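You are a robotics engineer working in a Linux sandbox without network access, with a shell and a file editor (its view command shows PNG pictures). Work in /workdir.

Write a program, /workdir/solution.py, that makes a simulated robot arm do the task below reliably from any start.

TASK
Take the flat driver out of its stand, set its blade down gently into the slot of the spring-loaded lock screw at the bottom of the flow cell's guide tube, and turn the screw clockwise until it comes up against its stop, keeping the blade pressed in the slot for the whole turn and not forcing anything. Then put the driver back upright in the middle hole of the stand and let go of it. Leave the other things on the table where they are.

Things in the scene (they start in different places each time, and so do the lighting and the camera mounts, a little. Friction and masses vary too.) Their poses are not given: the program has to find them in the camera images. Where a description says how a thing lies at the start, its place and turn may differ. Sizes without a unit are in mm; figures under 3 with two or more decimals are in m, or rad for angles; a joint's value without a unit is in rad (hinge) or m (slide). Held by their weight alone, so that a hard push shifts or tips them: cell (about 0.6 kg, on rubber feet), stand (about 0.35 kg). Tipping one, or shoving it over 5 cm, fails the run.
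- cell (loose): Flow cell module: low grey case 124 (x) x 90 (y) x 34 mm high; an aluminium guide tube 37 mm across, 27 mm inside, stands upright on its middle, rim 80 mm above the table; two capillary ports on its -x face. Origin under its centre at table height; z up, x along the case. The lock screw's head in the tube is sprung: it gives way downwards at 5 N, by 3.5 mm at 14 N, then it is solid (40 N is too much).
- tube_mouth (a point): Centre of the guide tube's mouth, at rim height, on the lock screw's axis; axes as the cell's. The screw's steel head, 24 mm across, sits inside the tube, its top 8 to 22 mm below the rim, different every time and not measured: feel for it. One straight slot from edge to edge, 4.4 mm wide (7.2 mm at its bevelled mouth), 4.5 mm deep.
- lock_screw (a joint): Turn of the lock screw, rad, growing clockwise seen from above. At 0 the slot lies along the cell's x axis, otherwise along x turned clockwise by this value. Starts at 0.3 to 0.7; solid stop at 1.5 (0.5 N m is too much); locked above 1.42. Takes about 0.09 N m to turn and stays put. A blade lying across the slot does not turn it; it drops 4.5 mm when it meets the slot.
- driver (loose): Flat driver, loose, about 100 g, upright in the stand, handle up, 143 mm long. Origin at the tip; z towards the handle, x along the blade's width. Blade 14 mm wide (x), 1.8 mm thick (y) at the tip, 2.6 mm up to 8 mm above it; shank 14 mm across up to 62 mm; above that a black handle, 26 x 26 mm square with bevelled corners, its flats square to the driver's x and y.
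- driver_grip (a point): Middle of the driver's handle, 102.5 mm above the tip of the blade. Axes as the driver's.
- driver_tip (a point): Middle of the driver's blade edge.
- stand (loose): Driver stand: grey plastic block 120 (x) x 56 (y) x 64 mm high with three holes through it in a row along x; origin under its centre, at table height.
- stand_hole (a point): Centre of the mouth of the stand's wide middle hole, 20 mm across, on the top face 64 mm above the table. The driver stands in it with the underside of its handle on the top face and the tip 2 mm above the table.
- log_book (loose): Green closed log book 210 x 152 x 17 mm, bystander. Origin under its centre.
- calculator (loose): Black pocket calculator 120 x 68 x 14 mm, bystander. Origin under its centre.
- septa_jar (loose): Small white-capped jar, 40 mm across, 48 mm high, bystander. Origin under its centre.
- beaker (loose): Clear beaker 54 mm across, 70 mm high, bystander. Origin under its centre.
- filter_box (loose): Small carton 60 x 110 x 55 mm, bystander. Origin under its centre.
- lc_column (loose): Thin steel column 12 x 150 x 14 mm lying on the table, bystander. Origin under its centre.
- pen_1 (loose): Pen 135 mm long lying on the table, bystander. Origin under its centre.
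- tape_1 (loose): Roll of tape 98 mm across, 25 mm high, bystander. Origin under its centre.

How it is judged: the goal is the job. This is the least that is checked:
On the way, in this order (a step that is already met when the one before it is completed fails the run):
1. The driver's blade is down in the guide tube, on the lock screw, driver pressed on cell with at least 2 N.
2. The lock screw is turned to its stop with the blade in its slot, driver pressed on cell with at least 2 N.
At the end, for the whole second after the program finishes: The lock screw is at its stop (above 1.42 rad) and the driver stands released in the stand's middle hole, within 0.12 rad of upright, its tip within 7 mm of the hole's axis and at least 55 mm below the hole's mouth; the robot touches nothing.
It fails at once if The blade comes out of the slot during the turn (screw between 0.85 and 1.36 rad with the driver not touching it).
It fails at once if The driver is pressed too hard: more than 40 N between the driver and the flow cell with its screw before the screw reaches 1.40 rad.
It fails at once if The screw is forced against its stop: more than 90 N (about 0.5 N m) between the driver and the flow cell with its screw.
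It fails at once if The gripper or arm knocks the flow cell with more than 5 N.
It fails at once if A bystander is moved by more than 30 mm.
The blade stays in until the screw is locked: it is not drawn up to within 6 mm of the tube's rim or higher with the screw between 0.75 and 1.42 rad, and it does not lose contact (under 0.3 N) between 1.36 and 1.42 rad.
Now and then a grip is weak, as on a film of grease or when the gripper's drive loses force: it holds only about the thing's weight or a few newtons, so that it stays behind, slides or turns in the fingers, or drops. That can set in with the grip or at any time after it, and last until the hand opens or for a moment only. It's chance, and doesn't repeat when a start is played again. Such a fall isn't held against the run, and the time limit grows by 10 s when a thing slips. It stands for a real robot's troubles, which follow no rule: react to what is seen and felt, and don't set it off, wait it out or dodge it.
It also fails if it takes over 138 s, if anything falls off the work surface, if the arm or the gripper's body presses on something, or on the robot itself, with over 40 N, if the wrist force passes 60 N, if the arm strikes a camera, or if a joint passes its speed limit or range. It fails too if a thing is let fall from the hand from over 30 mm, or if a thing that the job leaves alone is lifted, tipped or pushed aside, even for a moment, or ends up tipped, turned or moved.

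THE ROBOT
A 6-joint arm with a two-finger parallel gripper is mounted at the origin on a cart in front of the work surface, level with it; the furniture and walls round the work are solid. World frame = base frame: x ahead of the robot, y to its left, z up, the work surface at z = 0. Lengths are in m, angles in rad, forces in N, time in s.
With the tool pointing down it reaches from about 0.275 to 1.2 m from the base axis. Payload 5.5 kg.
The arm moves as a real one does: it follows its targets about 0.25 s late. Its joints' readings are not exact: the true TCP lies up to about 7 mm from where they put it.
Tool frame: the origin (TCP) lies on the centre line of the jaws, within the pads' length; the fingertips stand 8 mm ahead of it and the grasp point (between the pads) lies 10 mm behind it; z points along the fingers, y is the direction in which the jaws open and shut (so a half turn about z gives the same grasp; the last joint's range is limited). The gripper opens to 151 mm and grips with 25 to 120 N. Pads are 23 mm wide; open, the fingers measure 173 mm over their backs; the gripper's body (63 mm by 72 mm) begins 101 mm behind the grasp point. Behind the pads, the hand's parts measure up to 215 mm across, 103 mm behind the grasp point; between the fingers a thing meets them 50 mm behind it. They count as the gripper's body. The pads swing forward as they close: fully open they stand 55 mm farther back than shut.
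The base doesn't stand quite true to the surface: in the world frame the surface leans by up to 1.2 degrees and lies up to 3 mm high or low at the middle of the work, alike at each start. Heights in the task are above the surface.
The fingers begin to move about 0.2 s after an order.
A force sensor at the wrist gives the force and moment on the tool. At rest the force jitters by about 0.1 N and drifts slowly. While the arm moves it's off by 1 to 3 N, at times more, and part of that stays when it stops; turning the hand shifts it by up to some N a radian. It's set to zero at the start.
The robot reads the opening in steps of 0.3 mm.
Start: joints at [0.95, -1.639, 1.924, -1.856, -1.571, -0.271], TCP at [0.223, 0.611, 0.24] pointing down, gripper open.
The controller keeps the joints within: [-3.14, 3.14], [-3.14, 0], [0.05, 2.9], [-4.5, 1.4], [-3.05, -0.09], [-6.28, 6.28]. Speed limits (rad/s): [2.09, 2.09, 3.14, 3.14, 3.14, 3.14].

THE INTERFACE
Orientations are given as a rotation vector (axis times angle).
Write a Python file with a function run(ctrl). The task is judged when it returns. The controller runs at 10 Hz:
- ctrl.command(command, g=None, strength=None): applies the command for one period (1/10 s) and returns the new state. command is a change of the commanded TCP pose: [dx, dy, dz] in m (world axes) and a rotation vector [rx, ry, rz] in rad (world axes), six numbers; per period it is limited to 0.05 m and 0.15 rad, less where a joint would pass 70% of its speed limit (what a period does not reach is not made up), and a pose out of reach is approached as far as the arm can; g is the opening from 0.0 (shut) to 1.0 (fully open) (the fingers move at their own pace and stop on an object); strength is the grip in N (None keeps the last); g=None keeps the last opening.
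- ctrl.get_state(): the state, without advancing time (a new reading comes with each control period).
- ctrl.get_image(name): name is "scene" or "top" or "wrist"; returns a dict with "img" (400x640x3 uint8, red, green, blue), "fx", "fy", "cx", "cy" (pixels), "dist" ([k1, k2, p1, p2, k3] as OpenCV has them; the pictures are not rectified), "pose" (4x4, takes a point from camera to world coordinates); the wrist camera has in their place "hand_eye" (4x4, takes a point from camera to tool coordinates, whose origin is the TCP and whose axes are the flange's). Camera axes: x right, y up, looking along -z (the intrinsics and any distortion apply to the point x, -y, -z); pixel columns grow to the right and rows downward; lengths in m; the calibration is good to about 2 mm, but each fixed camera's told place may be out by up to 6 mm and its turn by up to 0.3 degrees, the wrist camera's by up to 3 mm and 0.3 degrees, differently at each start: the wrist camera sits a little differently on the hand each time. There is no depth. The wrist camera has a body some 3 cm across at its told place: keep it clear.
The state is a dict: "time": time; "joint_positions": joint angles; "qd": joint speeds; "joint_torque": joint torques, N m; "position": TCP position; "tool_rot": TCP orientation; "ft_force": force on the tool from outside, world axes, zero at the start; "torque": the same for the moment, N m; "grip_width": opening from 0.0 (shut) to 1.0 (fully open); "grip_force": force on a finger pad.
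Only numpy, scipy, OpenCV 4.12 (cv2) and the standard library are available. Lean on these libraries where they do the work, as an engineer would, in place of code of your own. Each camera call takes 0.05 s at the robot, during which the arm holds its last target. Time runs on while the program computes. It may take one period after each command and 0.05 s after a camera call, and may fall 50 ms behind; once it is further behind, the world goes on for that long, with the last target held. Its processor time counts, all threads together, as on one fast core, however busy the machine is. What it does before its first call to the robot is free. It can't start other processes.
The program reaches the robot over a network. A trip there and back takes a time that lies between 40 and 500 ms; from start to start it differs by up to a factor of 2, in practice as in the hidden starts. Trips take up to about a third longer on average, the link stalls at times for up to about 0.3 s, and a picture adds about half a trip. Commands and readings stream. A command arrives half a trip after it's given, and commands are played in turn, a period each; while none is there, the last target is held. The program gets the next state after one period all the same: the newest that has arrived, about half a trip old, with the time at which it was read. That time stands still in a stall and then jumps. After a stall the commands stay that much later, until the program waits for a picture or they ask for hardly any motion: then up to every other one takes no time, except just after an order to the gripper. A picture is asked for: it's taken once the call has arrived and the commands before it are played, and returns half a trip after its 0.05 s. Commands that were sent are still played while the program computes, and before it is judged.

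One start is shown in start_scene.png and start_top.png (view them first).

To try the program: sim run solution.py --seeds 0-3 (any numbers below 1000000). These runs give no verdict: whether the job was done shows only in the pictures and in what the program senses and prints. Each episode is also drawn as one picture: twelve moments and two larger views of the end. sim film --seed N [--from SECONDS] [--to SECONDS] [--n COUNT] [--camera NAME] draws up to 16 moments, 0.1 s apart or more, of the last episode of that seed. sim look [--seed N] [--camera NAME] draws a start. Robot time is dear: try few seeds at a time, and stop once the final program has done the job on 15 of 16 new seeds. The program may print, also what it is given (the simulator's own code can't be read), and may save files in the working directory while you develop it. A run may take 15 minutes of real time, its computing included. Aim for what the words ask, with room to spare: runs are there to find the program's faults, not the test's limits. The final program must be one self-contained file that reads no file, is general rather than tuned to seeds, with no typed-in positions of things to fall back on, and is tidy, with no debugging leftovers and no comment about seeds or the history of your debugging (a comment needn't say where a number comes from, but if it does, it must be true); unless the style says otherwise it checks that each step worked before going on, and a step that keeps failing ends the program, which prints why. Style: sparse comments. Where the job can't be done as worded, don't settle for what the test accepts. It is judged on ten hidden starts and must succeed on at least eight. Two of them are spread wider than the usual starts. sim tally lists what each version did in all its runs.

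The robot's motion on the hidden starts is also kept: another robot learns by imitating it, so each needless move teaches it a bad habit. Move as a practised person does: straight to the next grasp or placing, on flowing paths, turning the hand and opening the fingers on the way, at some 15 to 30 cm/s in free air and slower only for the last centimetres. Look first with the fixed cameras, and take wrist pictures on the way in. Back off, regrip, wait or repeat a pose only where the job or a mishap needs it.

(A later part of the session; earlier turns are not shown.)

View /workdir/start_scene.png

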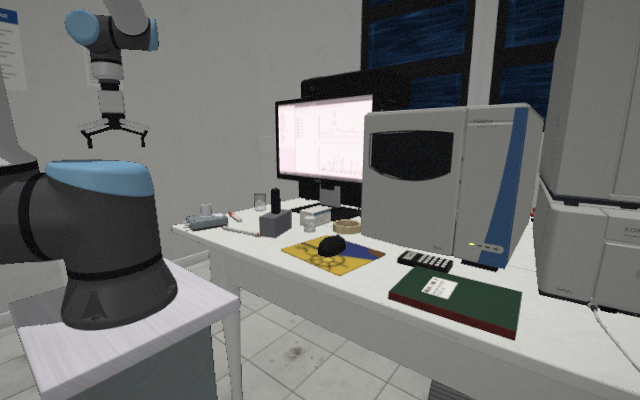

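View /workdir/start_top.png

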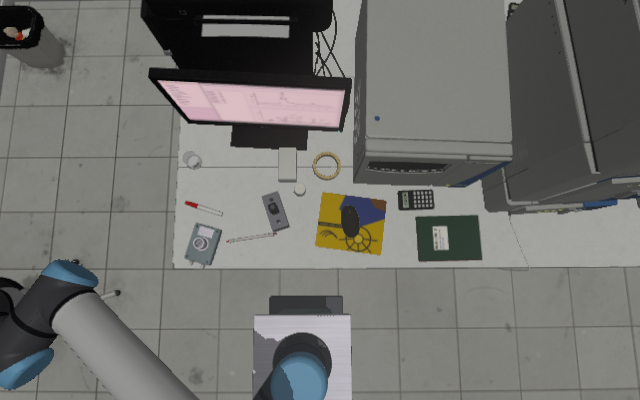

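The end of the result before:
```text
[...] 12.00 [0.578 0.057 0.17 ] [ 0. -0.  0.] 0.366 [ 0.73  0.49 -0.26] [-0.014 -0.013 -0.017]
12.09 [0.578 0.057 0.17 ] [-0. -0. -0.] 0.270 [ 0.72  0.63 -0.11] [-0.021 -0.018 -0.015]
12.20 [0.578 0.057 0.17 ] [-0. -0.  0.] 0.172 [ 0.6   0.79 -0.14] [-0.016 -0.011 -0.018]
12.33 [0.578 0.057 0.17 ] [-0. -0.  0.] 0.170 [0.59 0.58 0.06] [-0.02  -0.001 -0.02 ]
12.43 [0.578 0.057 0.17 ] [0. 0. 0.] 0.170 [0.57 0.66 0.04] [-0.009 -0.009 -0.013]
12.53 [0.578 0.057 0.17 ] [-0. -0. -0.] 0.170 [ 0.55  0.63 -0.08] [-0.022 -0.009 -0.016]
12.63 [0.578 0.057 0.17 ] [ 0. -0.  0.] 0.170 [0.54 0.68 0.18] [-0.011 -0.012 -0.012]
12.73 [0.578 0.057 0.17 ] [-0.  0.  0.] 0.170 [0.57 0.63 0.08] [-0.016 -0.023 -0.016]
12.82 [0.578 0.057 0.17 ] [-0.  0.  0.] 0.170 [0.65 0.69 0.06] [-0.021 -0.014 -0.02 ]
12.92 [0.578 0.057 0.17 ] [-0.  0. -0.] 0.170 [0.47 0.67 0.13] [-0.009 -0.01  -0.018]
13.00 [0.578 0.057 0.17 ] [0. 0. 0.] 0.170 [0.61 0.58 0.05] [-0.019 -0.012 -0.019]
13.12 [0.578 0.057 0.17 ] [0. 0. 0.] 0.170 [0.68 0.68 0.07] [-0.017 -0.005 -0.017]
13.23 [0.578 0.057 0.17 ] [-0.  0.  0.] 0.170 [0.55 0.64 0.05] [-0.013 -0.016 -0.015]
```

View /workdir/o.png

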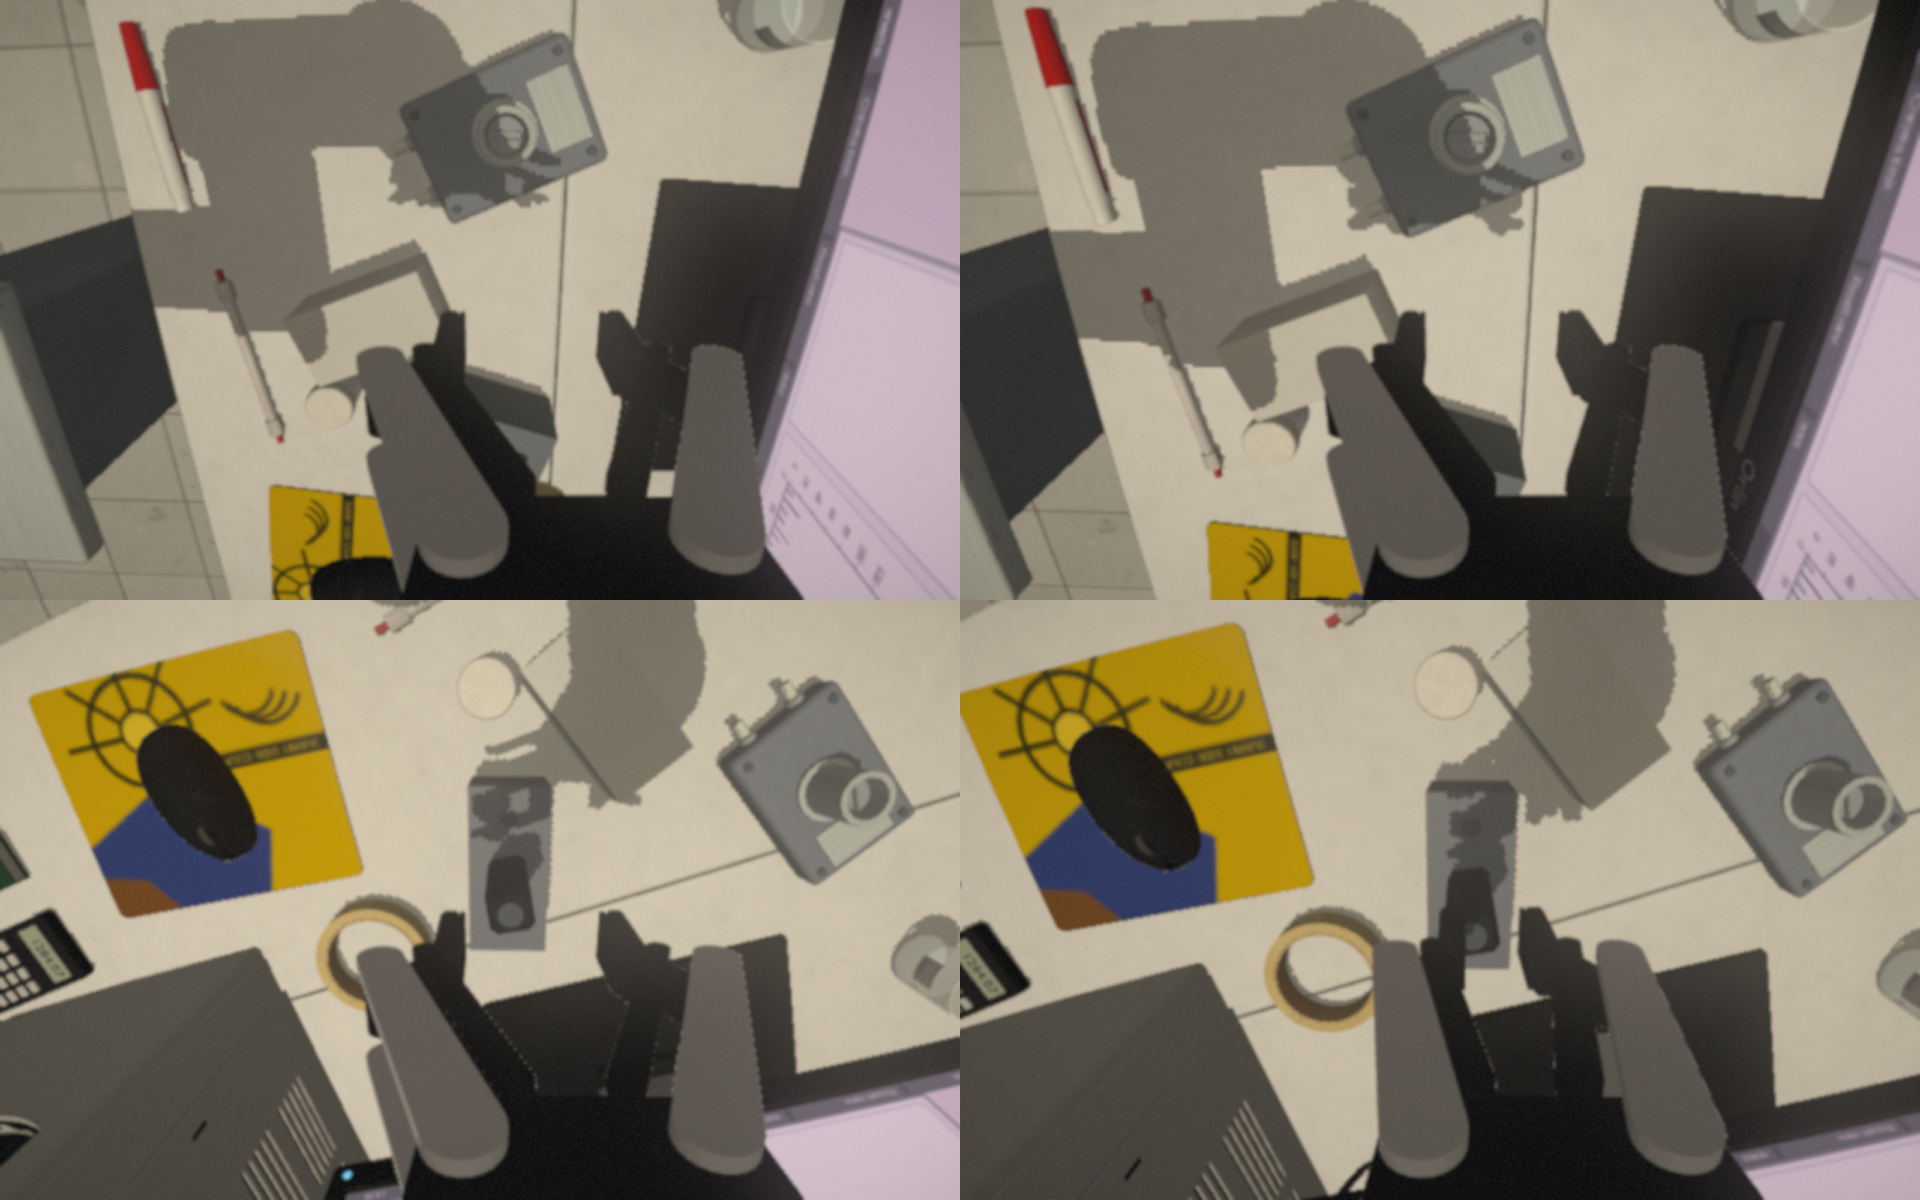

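```bash
cd /workdir; cat > v2.py <<'E'
import pickle,cv2,numpy as np
L,I=pickle.load(open('d/q.pkl','rb'))
def z(i,u,v,h=50):
    c=I[i][0]['img'][v-h:v+h,u-h:u+h,::-1]
    c=cv2.resize(c,(600,600),interpolation=cv2.INTER_CUBIC)
    return cv2.normalize(c,None,0,255,cv2.NORM_MINMAX)
cv2.imwrite('o.png',np.vstack([np.hstack([z(0,337,88,40),z(1,338,90,40),z(2,565,125)]),np.hstack([z(2,340,185,60),z(3,340,190,60),z(4,350,210,60)])]))
E
python3 v2.py
```

View /workdir/o.png

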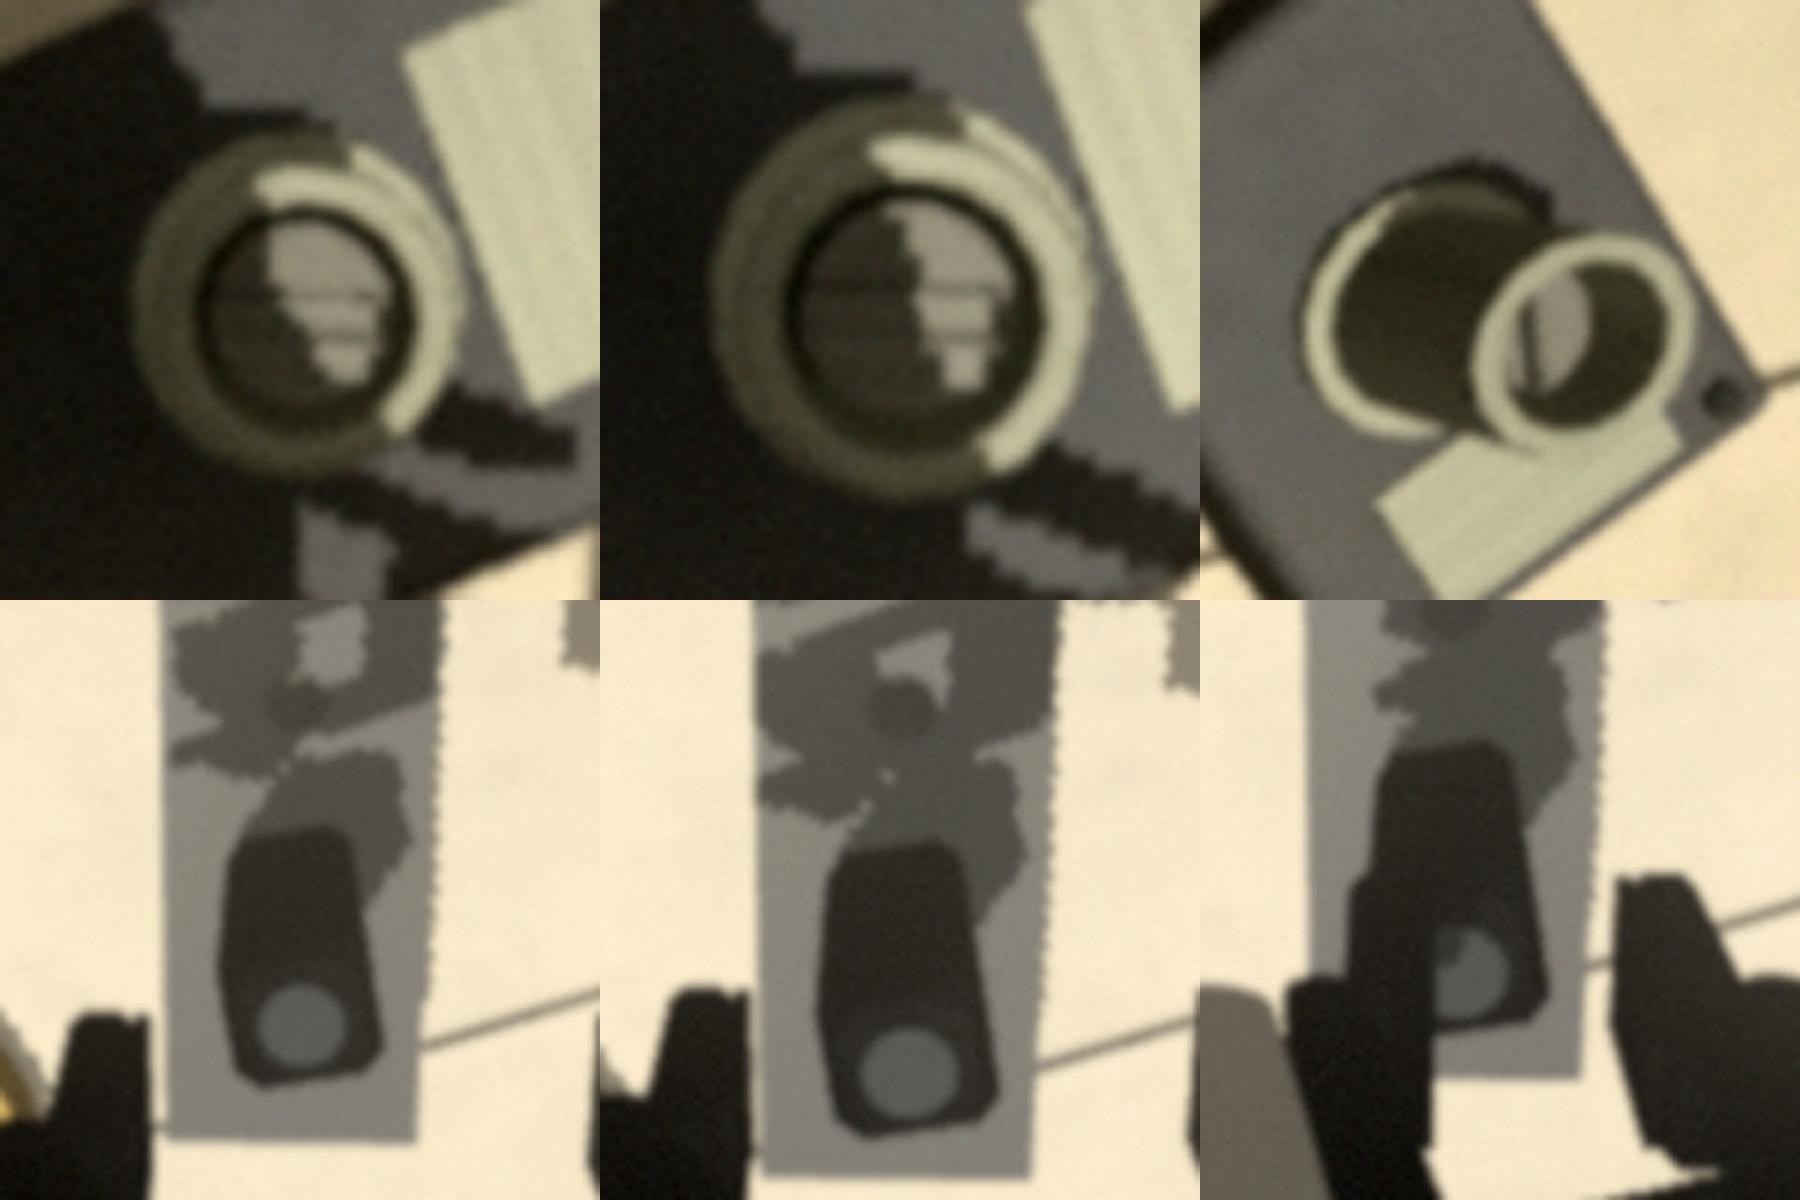

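```bash
cd /workdir; cat > v3.py <<'E'
import pickle,cv2,numpy as np
from scipy.spatial.transform import Rotation as Rot
L,I=pickle.load(open('d/q.pkl','rb'))
def ortho(i,c,yaw,z,h=.08):
    im,s=I[i];T=np.eye(4);T[:3,:3]=Rot.from_rotvec(s['tool_rot']).as_matrix();T[:3,3]=s['position']
    T=np.linalg.inv(T@im['hand_eye']@np.diag([1,-1,-1,1.]))
    K=np.array([[im['fx'],0,im['cx']],[0,im['fy'],im['cy']],[0,0,1]])
    a=np.arange(-h,h-1e-9,h/320);X,Y=np.meshgrid(a,-a)
    P=Rot.from_euler('z',yaw).apply(np.stack([X,Y,0*X+z],-1).reshape(-1,3))+[*c,0]
    uv=cv2.projectPoints(P@T[:3,:3].T+T[:3,3],np.zeros(3),np.zeros(3),K,np.array(im['dist']))[0].reshape(*X.shape,2).astype('f4')
    o=cv2.remap(im['img'],uv,None,cv2.INTER_CUBIC)[...,::-1].copy()
    for k in range(0,640,40):
        for j in range(0,640,40): cv2.circle(o,(k,j),1+(k==320 or j==320),(0,0,255),-1)
    return o
c=[.595,.292];st=[.578,.057]
cv2.imwrite('o.png',np.vstack([np.hstack([ortho(1,c,.42,.034),ortho(2,c,.42,.034),ortho(2,c,.42,.08)]),np.hstack([ortho(2,st,-.33,.064),ortho(3,st,-.33,.064),ortho(3,st,-.33,.145,.04)])]))
E
python3 v3.py; mkdir -p tops; for i in $(seq 2 25); do mv pics/look_$((i+1)).png tops/$i.png; done; time (for i in $(seq 26 97); do f=$(sim look --seed $i --camera top | sed 's/picture: //'); mv $f tops/$i.png; done)
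```

View /workdir/o.png

```text

real	6m8.160s
user	0m3.869s
sys	0m1.440s
```

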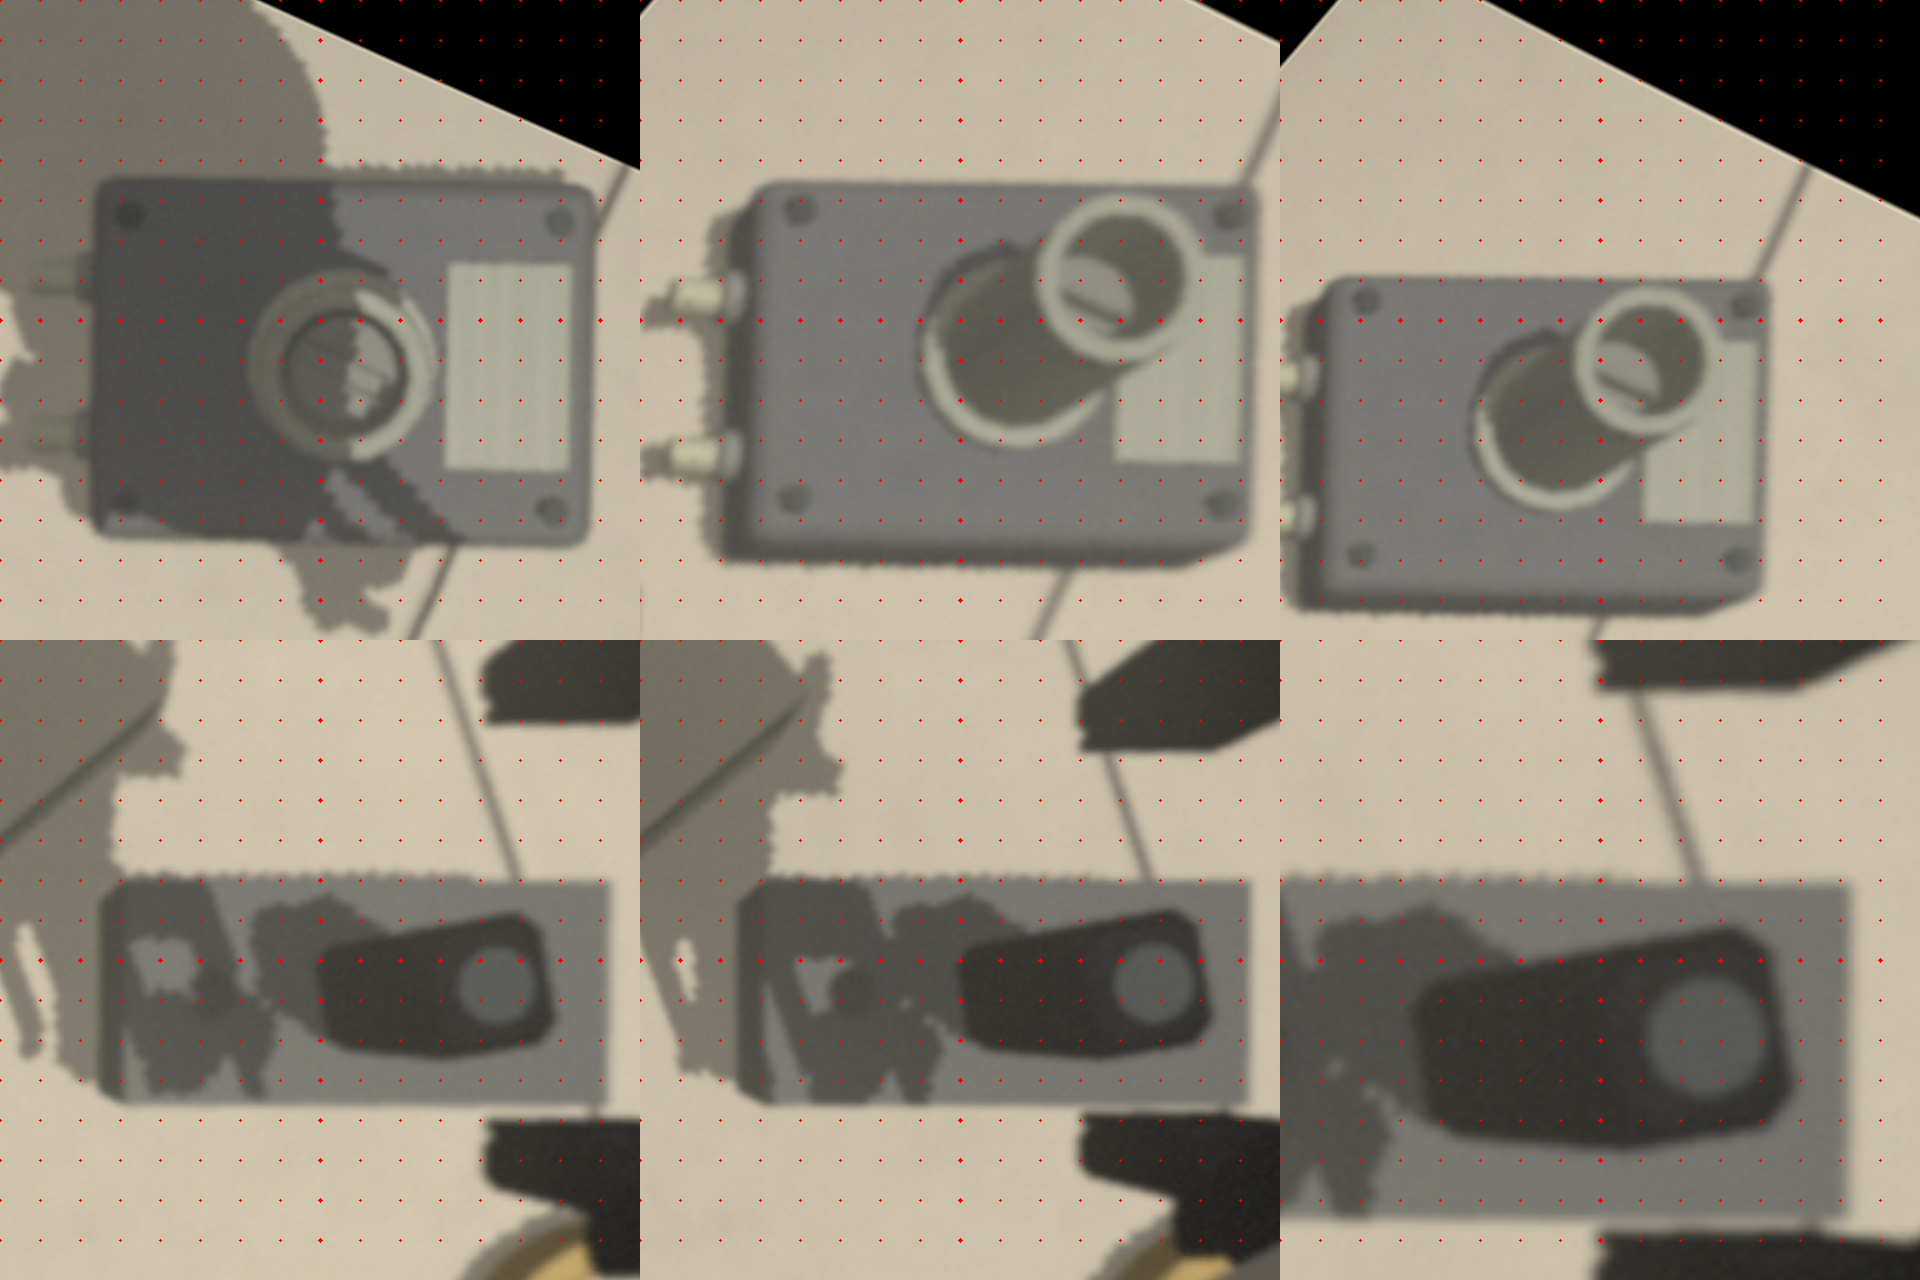

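```bash
cd /workdir; cat > vis.py <<'E'
import cv2
import numpy as np
from scipy.optimize import least_squares
from scipy.spatial.transform import Rotation as Rot

MM = 1e-3
UP = np.array([0.0, 0.0, 1.0])

RIM_Z, CASE_Z, STAND_Z = 80 * MM, 34 * MM, 64 * MM
HANDLE_FOOT, HANDLE_TOP, TIP_IN_STAND = 62 * MM, 143 * MM, 2 * MM


class Failure(Exception):
    pass


def wrap(angle, period=2 * np.pi):
    return (angle + period / 2) % period - period / 2


def rot_z(angle):
    c, s = np.cos(angle), np.sin(angle)
    return np.array([[c, -s, 0], [s, c, 0], [0, 0, 1]])


def frame(rotation, position):
    t = np.eye(4)
    t[:3, :3], t[:3, 3] = rotation, position
    return t


def apply(t, points):
    return points @ t[:3, :3].T + t[:3, 3]


def upright(pose):
    """Frame of a thing standing at pose = (x, y, z, yaw)."""
    return frame(rot_z(pose[3]), pose[:3])


# ---------------------------------------------------------------- vision

class View:
    """A picture, with its camera placed in some frame."""

    def __init__(self, shot, camera):
        self.shot = shot
        self.eye = camera[:3, 3]
        self.to_camera = np.linalg.inv(camera @ np.diag([1.0, -1, -1, 1]))
        self.k = np.array([[shot["fx"], 0, shot["cx"]], [0, shot["fy"], shot["cy"]], [0, 0, 1]])
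        self.dist = np.asarray(shot["dist"], float)
        self.grey = cv2.GaussianBlur(shot["img"].astype(np.float32).mean(2), (0, 0), 0.6)
        self.log = np.log(self.grey + 8)

    def project(self, points):
        p = apply(self.to_camera, points.reshape(-1, 3))
        uv = cv2.projectPoints(p, np.zeros(3), np.zeros(3), self.k, self.dist)[0]
        return uv.reshape(*points.shape[:-1], 2)

    def pixels(self, edges, placing):
        """Pixels of model edges and their unit normals, towards the bright side."""
        a, b, c = self.project(apply(placing, edges.transpose(1, 0, 2)))
        normal = (b - a)[:, ::-1] * [1, -1]
        normal *= np.sign(np.sum(normal * (c - a), 1))[:, None]
        return a, normal / (np.linalg.norm(normal, axis=1, keepdims=True) + 1e-12)


def sample(image, uv):
    return cv2.remap(image, uv.astype(np.float32), None, cv2.INTER_LINEAR, borderMode=cv2.BORDER_REPLICATE)


# A model is an array of edge elements: a point, a second point along the edge, a third on its bright side.

def line(a, b, bright, step=4 * MM):
    a, b = np.asarray(a, float), np.asarray(b, float)
    n = max(int(np.linalg.norm(b - a) / step), 1)
    p = a + (b - a) * ((np.arange(n) + 0.5) / n)[:, None]
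    return np.stack([p, p + (b - a) * 1e-2, p + np.asarray(bright) * MM], 1)


def circle(radius, z, outside, n, centre=(0, 0)):
    a = np.arange(n) * 2 * np.pi / n
    radial = np.stack([np.cos(a), np.sin(a), 0 * a], 1)
    p = radius * radial + [*centre, z]
    return np.stack([p, p + np.cross(UP, radial) * MM, p + outside * radial * MM], 1)


def prism(corners, low, high, eye, outside=1, step=4 * MM):
    """Outline of an upright convex prism (corners anticlockwise) seen from eye, above it."""
    following = np.roll(corners, -1, 0)
    normals = (following - corners)[:, ::-1] * [1, -1]
    normals = normals / np.linalg.norm(normals, axis=1, keepdims=True)
    facing = np.sum(normals * (eye[:2] - corners), 1) > 0
    parts = []
    for i, (a, b, n) in enumerate(zip(corners, following, normals)):
        z = low if facing[i] else high
        parts.append(line([*a, z], [*b, z], outside * np.r_[n, 0], step))
        if facing[i] != facing[i - 1] and high > low:
            side = normals[i - 1] if facing[i] else n
            parts.append(line([*a, low], [*a, high], outside * np.r_[side, 0], 2 * step))
    return np.concatenate(parts)


def rectangle(x, y, bevel=0.0):
    if not bevel:
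        return np.array([[x, -y], [x, y], [-x, y], [-x, -y]]) * MM
    half = np.array([[x, bevel - y], [x, y - bevel], [x - bevel, y], [bevel - x, y]]) * MM
    return np.vstack([half, -half])


def outside_of(edges, radius, low, high, eye):
    """The edges that an upright cylinder on the model's axis does not hide."""
    p = edges[:, 0]
    hidden = np.zeros(len(p), bool)
    for z in np.linspace(low, high, 10):
        at = p + (eye - p) * ((z - p[:, 2]) / (eye[2] - p[:, 2]))[:, None]
        hidden |= (np.hypot(at[:, 0], at[:, 1]) < radius) & (z > p[:, 2] + MM)
    return edges[~hidden]


def cell_model(eye):
    body = [prism(rectangle(61.7, 44.7, 3), 4 * MM, CASE_Z - 2 * MM, eye, step=6 * MM),
            prism(rectangle(15.6, 25.8) + [41.5 * MM, 0], CASE_Z, CASE_Z, eye, -1),
            circle(23.7 * MM, CASE_Z + 2 * MM, -1, 24)]
    rim = [circle(13.5 * MM, RIM_Z, 1, 40), circle(18.5 * MM, RIM_Z, -1, 24)]
    return np.concatenate([outside_of(np.concatenate(body), 20 * MM, CASE_Z, RIM_Z, eye), *rim])


def stand_model(eye):
    block = prism(rectangle(60, 28), 0, STAND_Z, eye)
    return outside_of(block, 17 * MM, STAND_Z, TIP_IN_STAND + HANDLE_TOP, eye)


def handle_model(eye):
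    outline = prism(rectangle(13, 13, 3.5), HANDLE_FOOT, HANDLE_TOP, eye, step=2 * MM)
    return np.concatenate([outline, circle(7.7 * MM, HANDLE_TOP, -1, 24)])


def loaded_stand_model(eye):
    handle = prism(rectangle(13, 13), STAND_Z, TIP_IN_STAND + HANDLE_TOP, eye)
    return np.concatenate([stand_model(eye), handle])


def seen_from(view, model, placing):
    return model(apply(np.linalg.inv(placing), view.eye))


def contrast(view, uv, normal):
    """Edge strength across normal, squashed to -1..1 so that hard shadows count no more than faint edges."""
    d = sample(view.log, uv + normal) - sample(view.log, uv - normal)
    return d / (np.abs(d) + 0.08)


def search(view, model, pose, reach, yaws, stride=1.5):
    """Best (score, pose) on a grid of level shifts up to reach and of the given turns."""
    best = -1, pose
    for yaw in yaws:
        trial = pose + [0, 0, 0, yaw]
        placing = upright(trial)
        edges = seen_from(view, model, placing)
        uv, normal = view.pixels(edges, placing)
        middle = apply(placing, edges[:, 0].mean(0))
        a, b, c = view.project(middle + np.array([[0, 0, 0], [MM, 0, 0], [0, MM, 0]]))
        scale = np.stack([b - a, c - a]) / MM
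        step = stride / np.linalg.norm(scale[0])
        ticks = np.arange(-round(reach / step), round(reach / step) + 1) * step
        shifts = np.stack(np.meshgrid(ticks, ticks), -1).reshape(-1, 2)
        scores = contrast(view, uv + (shifts @ scale)[:, None], normal).mean(1)
        if scores.max() > best[0]:
            best = scores.max(), trial + [*shifts[scores.argmax()], 0, 0]
    return best


def find_edges(view, uv, normal, reach):
    """Nearby dark-to-bright steps along the normals: their pixels and weights."""
    t = np.arange(-reach - 0.5, reach + 0.51, 0.5)
    profile = sample(view.grey, uv[:, None] + t[:, None] * normal[:, None])
    slope = profile[:, 2:] - profile[:, :-2]
    rows = np.arange(len(uv))
    peak = slope.argmax(1)
    i = np.clip(peak, 1, slope.shape[1] - 2)
    before, at, after = slope[rows, i - 1], slope[rows, i], slope[rows, i + 1]
    offset = t[i + 1] + 0.5 * np.clip(0.5 * (after - before) / np.maximum(2 * at - before - after, 1e-6), -1, 1)
    weight = np.clip((at - 0.7) / 3, 0, 1) * (peak == i)
    return uv + offset[:, None] * normal, weight


def refine(view, model, start, slack, place=upright):
    """Fit the parameters of place() to the edges, held to start by slack. Returns the share of edges found too."""
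    start, slack = np.asarray(start, float), np.asarray(slack, float)
    x = np.zeros(len(start))
    for reach in (3, 2, 1.5):
        placing = place(start + x * slack)
        edges = seen_from(view, model, placing)
        uv, normal = view.pixels(edges, placing)
        found, weight = find_edges(view, uv, normal, reach)

        def misses(x):
            return np.sum((view.project(apply(place(start + x * slack), edges[:, 0])) - found) * normal, 1)

        x = least_squares(lambda x: np.r_[weight * misses(x), 0.3 * x], x, loss="cauchy",
                          f_scale=0.2 * reach, max_nfev=6).x
    return np.mean((weight > 0.3) & (np.abs(misses(x)) < 0.8)), start + x * slack


PLAN_STEP = 4 * MM


def plan_patterns(patches, period):
    """Plan views of grey rectangles (centre x, half sizes, shade) on a light table, at every turn."""
    ticks = np.arange(-22, 23) * PLAN_STEP / MM
    grid = np.stack([*np.meshgrid(ticks, ticks, indexing="ij"), np.zeros((45, 45))], -1)
    patterns = []
    for yaw in np.arange(0, period - 0.01, np.pi / 12):
        local = grid @ rot_z(yaw)
        pattern = np.zeros((45, 45), np.float32)
        for x, half_x, half_y, shade in patches:
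            pattern[(abs(local[..., 0] - x) <= half_x) & (abs(local[..., 1]) <= half_y)] = shade
        patterns.append((yaw, cv2.GaussianBlur(pattern, (0, 0), 0.8)))
    return patterns


CELL_PLAN = plan_patterns([(0, 62, 45, -1), (0, 18, 18, -0.6), (41, 15, 26, -0.3)], 2 * np.pi)
STAND_PLAN = plan_patterns([(0, 62, 30, -1), (0, 16, 16, -2)], np.pi)


def find_on_table(view, patterns, model, height):
    """Candidates by correlation in a plan view of the table, ranked by their model's edges."""
    xs, ys = np.arange(0.2, 0.92, PLAN_STEP), np.arange(-0.6, 0.75, PLAN_STEP)
    grid = np.stack([*np.meshgrid(xs, ys, indexing="ij"), np.full((len(xs), len(ys)), height)], -1)
    coarse = view.project(grid[::4, ::4])
    uv = sample(coarse.astype(np.float32), np.stack(np.meshgrid(np.arange(len(ys)), np.arange(len(xs))), -1) / 4)
    plan = sample(view.log, uv)
    match = np.stack([cv2.matchTemplate(plan, p, cv2.TM_CCOEFF_NORMED) for _, p in patterns])
    peaks = match.max(0)
    ranked = []
    for _ in range(5):
        i, j = np.unravel_index(peaks.argmax(), peaks.shape)
        pose = np.array([xs[i + 22], ys[j + 22], 0, patterns[match[:, i, j].argmax()][0]])
        score, pose = search(view, model, pose, 18 * MM, np.arange(-2, 3) * 0.12, 1.0)
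        ranked.append((score + 0.5 * peaks[i, j], pose))
        peaks[max(i - 10, 0):i + 11, max(j - 10, 0):j + 11] = -1
    return sorted(ranked, key=lambda r: -r[0])
E
cat > t1.py <<'E'
import pickle,glob,time
from vis import *
cv2.setNumThreads(1)
top=pickle.load(open(sorted(glob.glob('d/p_*'))[0],'rb'))['top']
T=[]
for i in range(2,98):
    im=cv2.imread(f'tops/{i}.png');sh=dict(top,img=im[...,::-1]);t=time.time();v=View(sh,top['pose'])
    c=find_on_table(v,CELL_PLAN,cell_model,CASE_Z);s=find_on_table(v,STAND_PLAN,loaded_stand_model,.07)
    def sec(r): return next((x[0] for x in r if np.linalg.norm(x[1][:2]-r[0][1][:2])>.05),0)
    print(i,'%.2f'%(time.time()-t),'%.2f %.2f | %.2f %.2f'%(c[0][0],sec(c),s[0][0],sec(s)),c[0][1].round(2),s[0][1].round(2))
    big=cv2.resize(im,None,fx=2,fy=2)
    for r,m,col in ((c,cell_model,(0,0,255)),(s,loaded_stand_model,(0,255,0))):
        P=upright(r[0][1])
        for p in v.pixels(seen_from(v,m,P),P)[0]: big[int(p[1]*2+1),int(p[0]*2+1)]=col
    T.append(cv2.putText(big[280:550,320:640].copy(),str(i),(5,20),0,.6,(0,0,255),2))
for k in range(3): cv2.imwrite(f'm{k}.png',np.vstack([np.hstack((T+T)[k*36+r*6:k*36+r*6+6]) for r in range(6)]))
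E
python3 t1.py
```

```text
2 0.27 0.80 0.64 | 1.21 1.01 [0.45 0.35 0.   0.  ] [0.55 0.13 0.   0.14]
3 0.27 0.99 0.68 | 1.21 0.92 [0.43 0.21 0.   5.9 ] [0.45 0.06 0.   0.  ]
4 0.30 0.87 0.64 | 1.24 0.92 [0.5  0.21 0.   5.9 ] [0.44 0.08 0.   0.  ]
5 0.27 0.97 0.69 | 1.24 0.91 [0.45 0.32 0.   6.14] [0.44 0.12 0.   0.26]
6 0.28 0.89 0.65 | 1.25 0.83 [0.62 0.34 0.   0.  ] [0.47 0.12 0.   0.26]
7 0.26 1.06 0.66 | 1.26 0.91 [0.48 0.28 0.   6.02] [0.46 0.12 0.   0.26]
8 0.26 0.89 0.67 | 1.21 0.90 [0.49 0.35 0.   0.26] [0.45 0.08 0.   0.  ]
9 0.21 0.80 0.70 | 1.16 0.91 [0.5  0.34 0.   5.9 ] [0.48 0.09 0.   0.12]
10 0.20 1.05 0.63 | 1.24 0.86 [0.5  0.37 0.   6.02] [0.48 0.11 0.   0.14]
11 0.27 0.93 0.66 | 1.15 0.85 [0.47 0.19 0.   0.12] [0.46 0.   0.   2.76]
12 0.21 0.89 0.62 | 1.25 0.95 [0.57 0.36 0.   5.9 ] [0.51 0.12 0.   0.26]
13 0.21 0.96 0.61 | 1.24 0.84 [0.57 0.23 0.   6.02] [0.48 0.04 0.   0.38]
14 0.22 1.00 0.65 | 1.24 0.91 [0.54 0.32 0.   0.38] [0.4  0.12 0.   0.  ]
15 0.22 0.96 0.63 | 1.12 0.74 [0.41 0.23 0.   0.14] [ 0.42  0.04  0.   -0.12]
16 0.21 0.84 0.66 | 1.24 0.93 [0.47 0.33 0.   0.4 ] [0.59 0.13 0.   2.76]
17 0.22 0.86 0.62 | 1.25 0.79 [0.4  0.17 0.   0.14] [0.55 0.07 0.   0.  ]
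18 0.22 0.94 0.64 | 1.23 0.92 [0.57 0.27 0.   0.12] [0.54 0.14 0.   2.76]
19 0.23 0.96 0.65 | 1.29 0.84 [0.55 0.34 0.   0.14] [0.41 0.13 0.   0.26]
20 0.23 0.64 0.61 | 1.15 0.94 [ 0.46 -0.16  0.    5.74] [ 0.4   0.08  0.   -0.24]
21 0.23 0.92 0.67 | 1.18 0.85 [ 0.47  0.35  0.   -0.12] [0.44 0.12 0.   2.88]
22 0.22 0.82 0.63 | 1.17 0.94 [0.56 0.21 0.   0.14] [0.42 0.02 0.   2.76]
23 0.23 0.98 0.64 | 1.17 0.93 [0.56 0.37 0.   5.9 ] [ 0.45  0.06  0.   -0.12]
24 0.21 0.89 0.66 | 1.18 0.91 [0.44 0.18 0.   0.12] [0.59 0.08 0.   0.12]
25 0.23 0.63 0.62 | 1.09 0.81 [0.75 0.18 0.   4.59] [0.4  0.12 0.   2.88]
26 0.23 0.97 0.64 | 1.29 0.83 [0.6  0.28 0.   0.14] [0.55 0.04 0.   2.88]
27 0.35 0.88 0.63 | 1.15 0.96 [0.58 0.33 0.   6.02] [0.51 0.13 0.   0.26]
28 0.25 0.98 0.71 | 1.20 0.90 [0.47 0.28 0.   5.88] [0.51 0.15 0.   0.14]
29 0.22 1.04 0.64 | 1.28 0.92 [0.41 0.25 0.   6.02] [0.4  0.08 0.   2.88]
30 0.22 0.86 0.62 | 0.93 0.84 [0.54 0.22 0.   6.02] [ 0.5  -0.    0.    0.24]
31 0.21 0.77 0.69 | 1.19 0.89 [0.47 0.27 0.   0.  ] [0.46 0.06 0.   3.  ]
32 0.21 0.94 0.69 | 1.24 0.91 [0.54 0.31 0.   0.  ] [0.47 0.06 0.   0.14]
33 0.21 0.86 0.70 | 1.25 0.92 [0.58 0.31 0.   0.26] [0.46 0.08 0.   0.  ]
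34 0.21 0.96 0.61 | 1.24 0.80 [0.44 0.34 0.   0.  ] [0.46 0.04 0.   2.76]
35 0.20 0.96 0.62 | 1.18 0.84 [0.5  0.27 0.   0.4 ] [0.52 0.13 0.   0.26]
36 0.20 0.88 0.64 | 1.24 0.83 [ 0.52  0.18  0.   -0.12] [0.45 0.02 0.   2.88]
37 0.20 0.88 0.63 | 1.21 0.94 [0.46 0.27 0.   0.14] [0.42 0.11 0.   2.76]
38 0.22 0.87 0.70 | 1.24 0.94 [0.42 0.28 0.   0.12] [0.46 0.13 0.   0.  ]
39 0.20 0.93 0.70 | 1.14 0.92 [0.6  0.18 0.   6.14] [ 0.46 -0.    0.    0.12]
40 0.24 0.94 0.66 | 1.13 0.88 [0.49 0.26 0.   5.88] [0.46 0.01 0.   0.14]
41 0.21 0.85 0.68 | 1.14 0.79 [0.56 0.32 0.   0.  ] [0.57 0.05 0.   3.  ]
42 0.23 0.82 0.63 | 1.20 0.78 [0.56 0.34 0.   0.12] [ 0.41  0.08  0.   -0.12]
43 0.21 1.03 0.69 | 1.23 0.93 [0.59 0.32 0.   0.38] [0.52 0.13 0.   0.26]
44 0.21 0.64 0.64 | 1.20 0.94 [0.73 0.03 0.   4.59] [0.41 0.16 0.   0.12]
45 0.21 0.94 0.67 | 1.10 0.91 [0.51 0.25 0.   0.26] [0.46 0.01 0.   0.14]
46 0.21 1.01 0.72 | 1.21 0.90 [0.59 0.25 0.   0.14] [0.51 0.12 0.   2.88]
47 0.21 0.98 0.70 | 1.22 0.90 [0.56 0.19 0.   5.9 ] [0.42 0.08 0.   2.88]
48 0.22 0.92 0.65 | 1.23 0.93 [0.56 0.33 0.   0.14] [0.42 0.03 0.   3.  ]
49 0.20 1.02 0.64 | 1.20 0.82 [0.47 0.27 0.   6.02] [0.45 0.01 0.   0.12]
50 0.21 0.96 0.67 | 1.19 0.94 [0.48 0.31 0.   5.78] [0.46 0.06 0.   0.26]
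51 0.18 0.94 0.66 | 1.06 0.90 [ 0.5   0.27  0.   -0.12] [0.48 0.04 0.   0.26]
52 0.19 1.06 0.64 | 1.23 0.95 [ 0.48  0.2   0.   -0.12] [0.42 0.04 0.   0.  ]
53 0.20 0.95 0.65 | 1.24 0.92 [0.5  0.21 0.   6.02] [0.45 0.02 0.   0.26]
54 0.21 0.89 0.61 | 1.25 0.80 [0.58 0.14 0.   0.12] [0.4  0.09 0.   0.26]
55 0.21 0.89 0.65 | 1.15 0.93 [0.45 0.26 0.   6.02] [0.49 0.14 0.   0.  ]
56 0.20 0.97 0.66 | 1.22 0.93 [0.52 0.21 0.   0.38] [0.45 0.09 0.   0.  ]
57 0.20 0.94 0.71 | 1.28 0.89 [0.57 0.26 0.   0.12] [0.54 0.08 0.   2.88]
58 0.20 1.02 0.61 | 1.12 0.81 [0.46 0.33 0.   0.14] [ 0.44  0.03  0.   -0.12]
59 0.21 0.89 0.63 | 1.24 1.00 [0.58 0.21 0.   0.38] [0.42 0.08 0.   0.12]
60 0.20 0.97 0.61 | 1.18 0.78 [0.54 0.25 0.   0.4 ] [0.51 0.11 0.   0.  ]
61 0.21 0.85 0.63 | 1.25 0.94 [0.48 0.31 0.   0.14] [0.59 0.12 0.   0.14]
62 0.35 1.02 0.64 | 1.21 0.92 [0.42 0.35 0.   6.02] [0.43 0.16 0.   2.88]
63 0.35 0.98 0.59 | 1.06 0.86 [0.47 0.32 0.   0.  ] [0.45 0.01 0.   0.38]
64 0.21 0.89 0.64 | 1.16 0.93 [ 0.47  0.19  0.   -0.12] [0.44 0.06 0.   0.26]
65 0.22 0.70 0.67 | 1.05 0.92 [0.47 0.12 0.   3.4 ] [0.47 0.1  0.   0.26]
66 0.21 0.68 0.64 | 1.24 0.96 [ 0.6  -0.24  0.    4.69] [0.54 0.11 0.   0.26]
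67 0.21 0.98 0.63 | 1.18 0.98 [ 0.45  0.15  0.   -0.12] [ 0.47  0.    0.   -0.12]
68 0.22 0.94 0.60 | 1.16 0.95 [0.42 0.27 0.   6.02] [0.46 0.04 0.   0.  ]
69 0.21 0.98 0.62 | 1.13 0.83 [0.54 0.32 0.   0.  ] [0.44 0.02 0.   2.88]
70 0.21 0.62 0.61 | 1.18 0.84 [0.73 0.06 0.   4.57] [0.4  0.13 0.   2.88]
71 0.20 0.88 0.60 | 1.21 0.83 [0.59 0.15 0.   0.12] [0.48 0.04 0.   2.76]
72 0.21 1.03 0.63 | 1.24 0.82 [0.48 0.33 0.   0.26] [0.54 0.08 0.   0.  ]
73 0.21 0.96 0.66 | 1.09 0.91 [0.42 0.36 0.   0.4 ] [0.49 0.02 0.   0.14]
74 0.20 0.98 0.69 | 1.16 0.88 [0.5  0.28 0.   0.4 ] [0.53 0.04 0.   0.26]
75 0.21 0.77 0.64 | 1.22 0.90 [0.53 0.26 0.   0.26] [0.44 0.11 0.   0.14]
76 0.22 1.12 0.68 | 1.28 0.91 [ 0.42  0.33  0.   -0.12] [0.43 0.06 0.   2.88]
77 0.21 0.92 0.65 | 1.17 0.94 [0.62 0.29 0.   6.14] [0.54 0.13 0.   0.14]
78 0.20 1.00 0.65 | 1.21 0.94 [0.47 0.23 0.   0.26] [0.46 0.11 0.   0.12]
79 0.20 1.06 0.62 | 1.16 0.73 [0.48 0.25 0.   5.9 ] [0.47 0.02 0.   2.88]
80 0.24 0.94 0.67 | 1.23 0.92 [0.48 0.29 0.   0.12] [0.45 0.06 0.   2.88]
81 0.21 0.96 0.63 | 1.01 0.85 [ 0.59  0.23  0.   -0.24] [0.47 0.   0.   0.14]
82 0.21 0.76 0.64 | 1.25 0.93 [0.56 0.28 0.   0.4 ] [0.52 0.11 0.   2.88]
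83 0.21 0.97 0.61 | 1.01 0.78 [0.41 0.15 0.   6.14] [ 0.48 -0.01  0.    0.12]
84 0.22 0.97 0.66 | 1.12 1.02 [0.52 0.31 0.   6.14] [0.42 0.1  0.   0.26]
85 0.21 0.99 0.61 | 1.21 0.83 [0.5  0.26 0.   0.  ] [0.43 0.06 0.   0.  ]
86 0.20 0.88 0.61 | 1.17 0.80 [0.53 0.34 0.   6.14] [ 0.53  0.01  0.   -0.12]
87 0.22 0.68 0.62 | 1.25 0.91 [0.52 0.23 0.   0.  ] [0.47 0.09 0.   2.88]
88 0.21 0.94 0.67 | 1.14 0.87 [ 0.46  0.18  0.   -0.12] [0.45 0.05 0.   0.12]
89 0.22 1.05 0.64 | 1.31 0.92 [0.47 0.28 0.   5.76] [0.45 0.05 0.   2.88]
90 0.22 0.80 0.59 | 1.12 0.82 [0.47 0.26 0.   3.02] [0.48 0.09 0.   2.76]
91 0.22 1.01 0.67 | 1.31 0.90 [0.58 0.22 0.   6.02] [0.42 0.07 0.   0.  ]
92 0.21 0.87 0.62 | 1.17 0.85 [0.6  0.18 0.   0.26] [0.44 0.03 0.   0.4 ]
93 0.21 0.94 0.60 | 1.25 0.84 [0.47 0.21 0.   0.  ] [0.41 0.02 0.   2.88]
94 0.22 0.82 0.66 | 1.20 0.94 [0.59 0.32 0.   2.74] [0.42 0.04 0.   0.26]
95 0.21 0.68 0.64 | 1.20 0.93 [0.75 0.17 0.   4.59] [0.44 0.06 0.   0.  ]
96 0.21 0.88 0.63 | 1.24 0.83 [0.5  0.29 0.   0.26] [0.48 0.14 0.   0.26]
97 0.21 0.93 0.62 | 1.17 0.80 [0.39 0.39 0.   0.  ] [0.52 0.04 0.   0.14]
```

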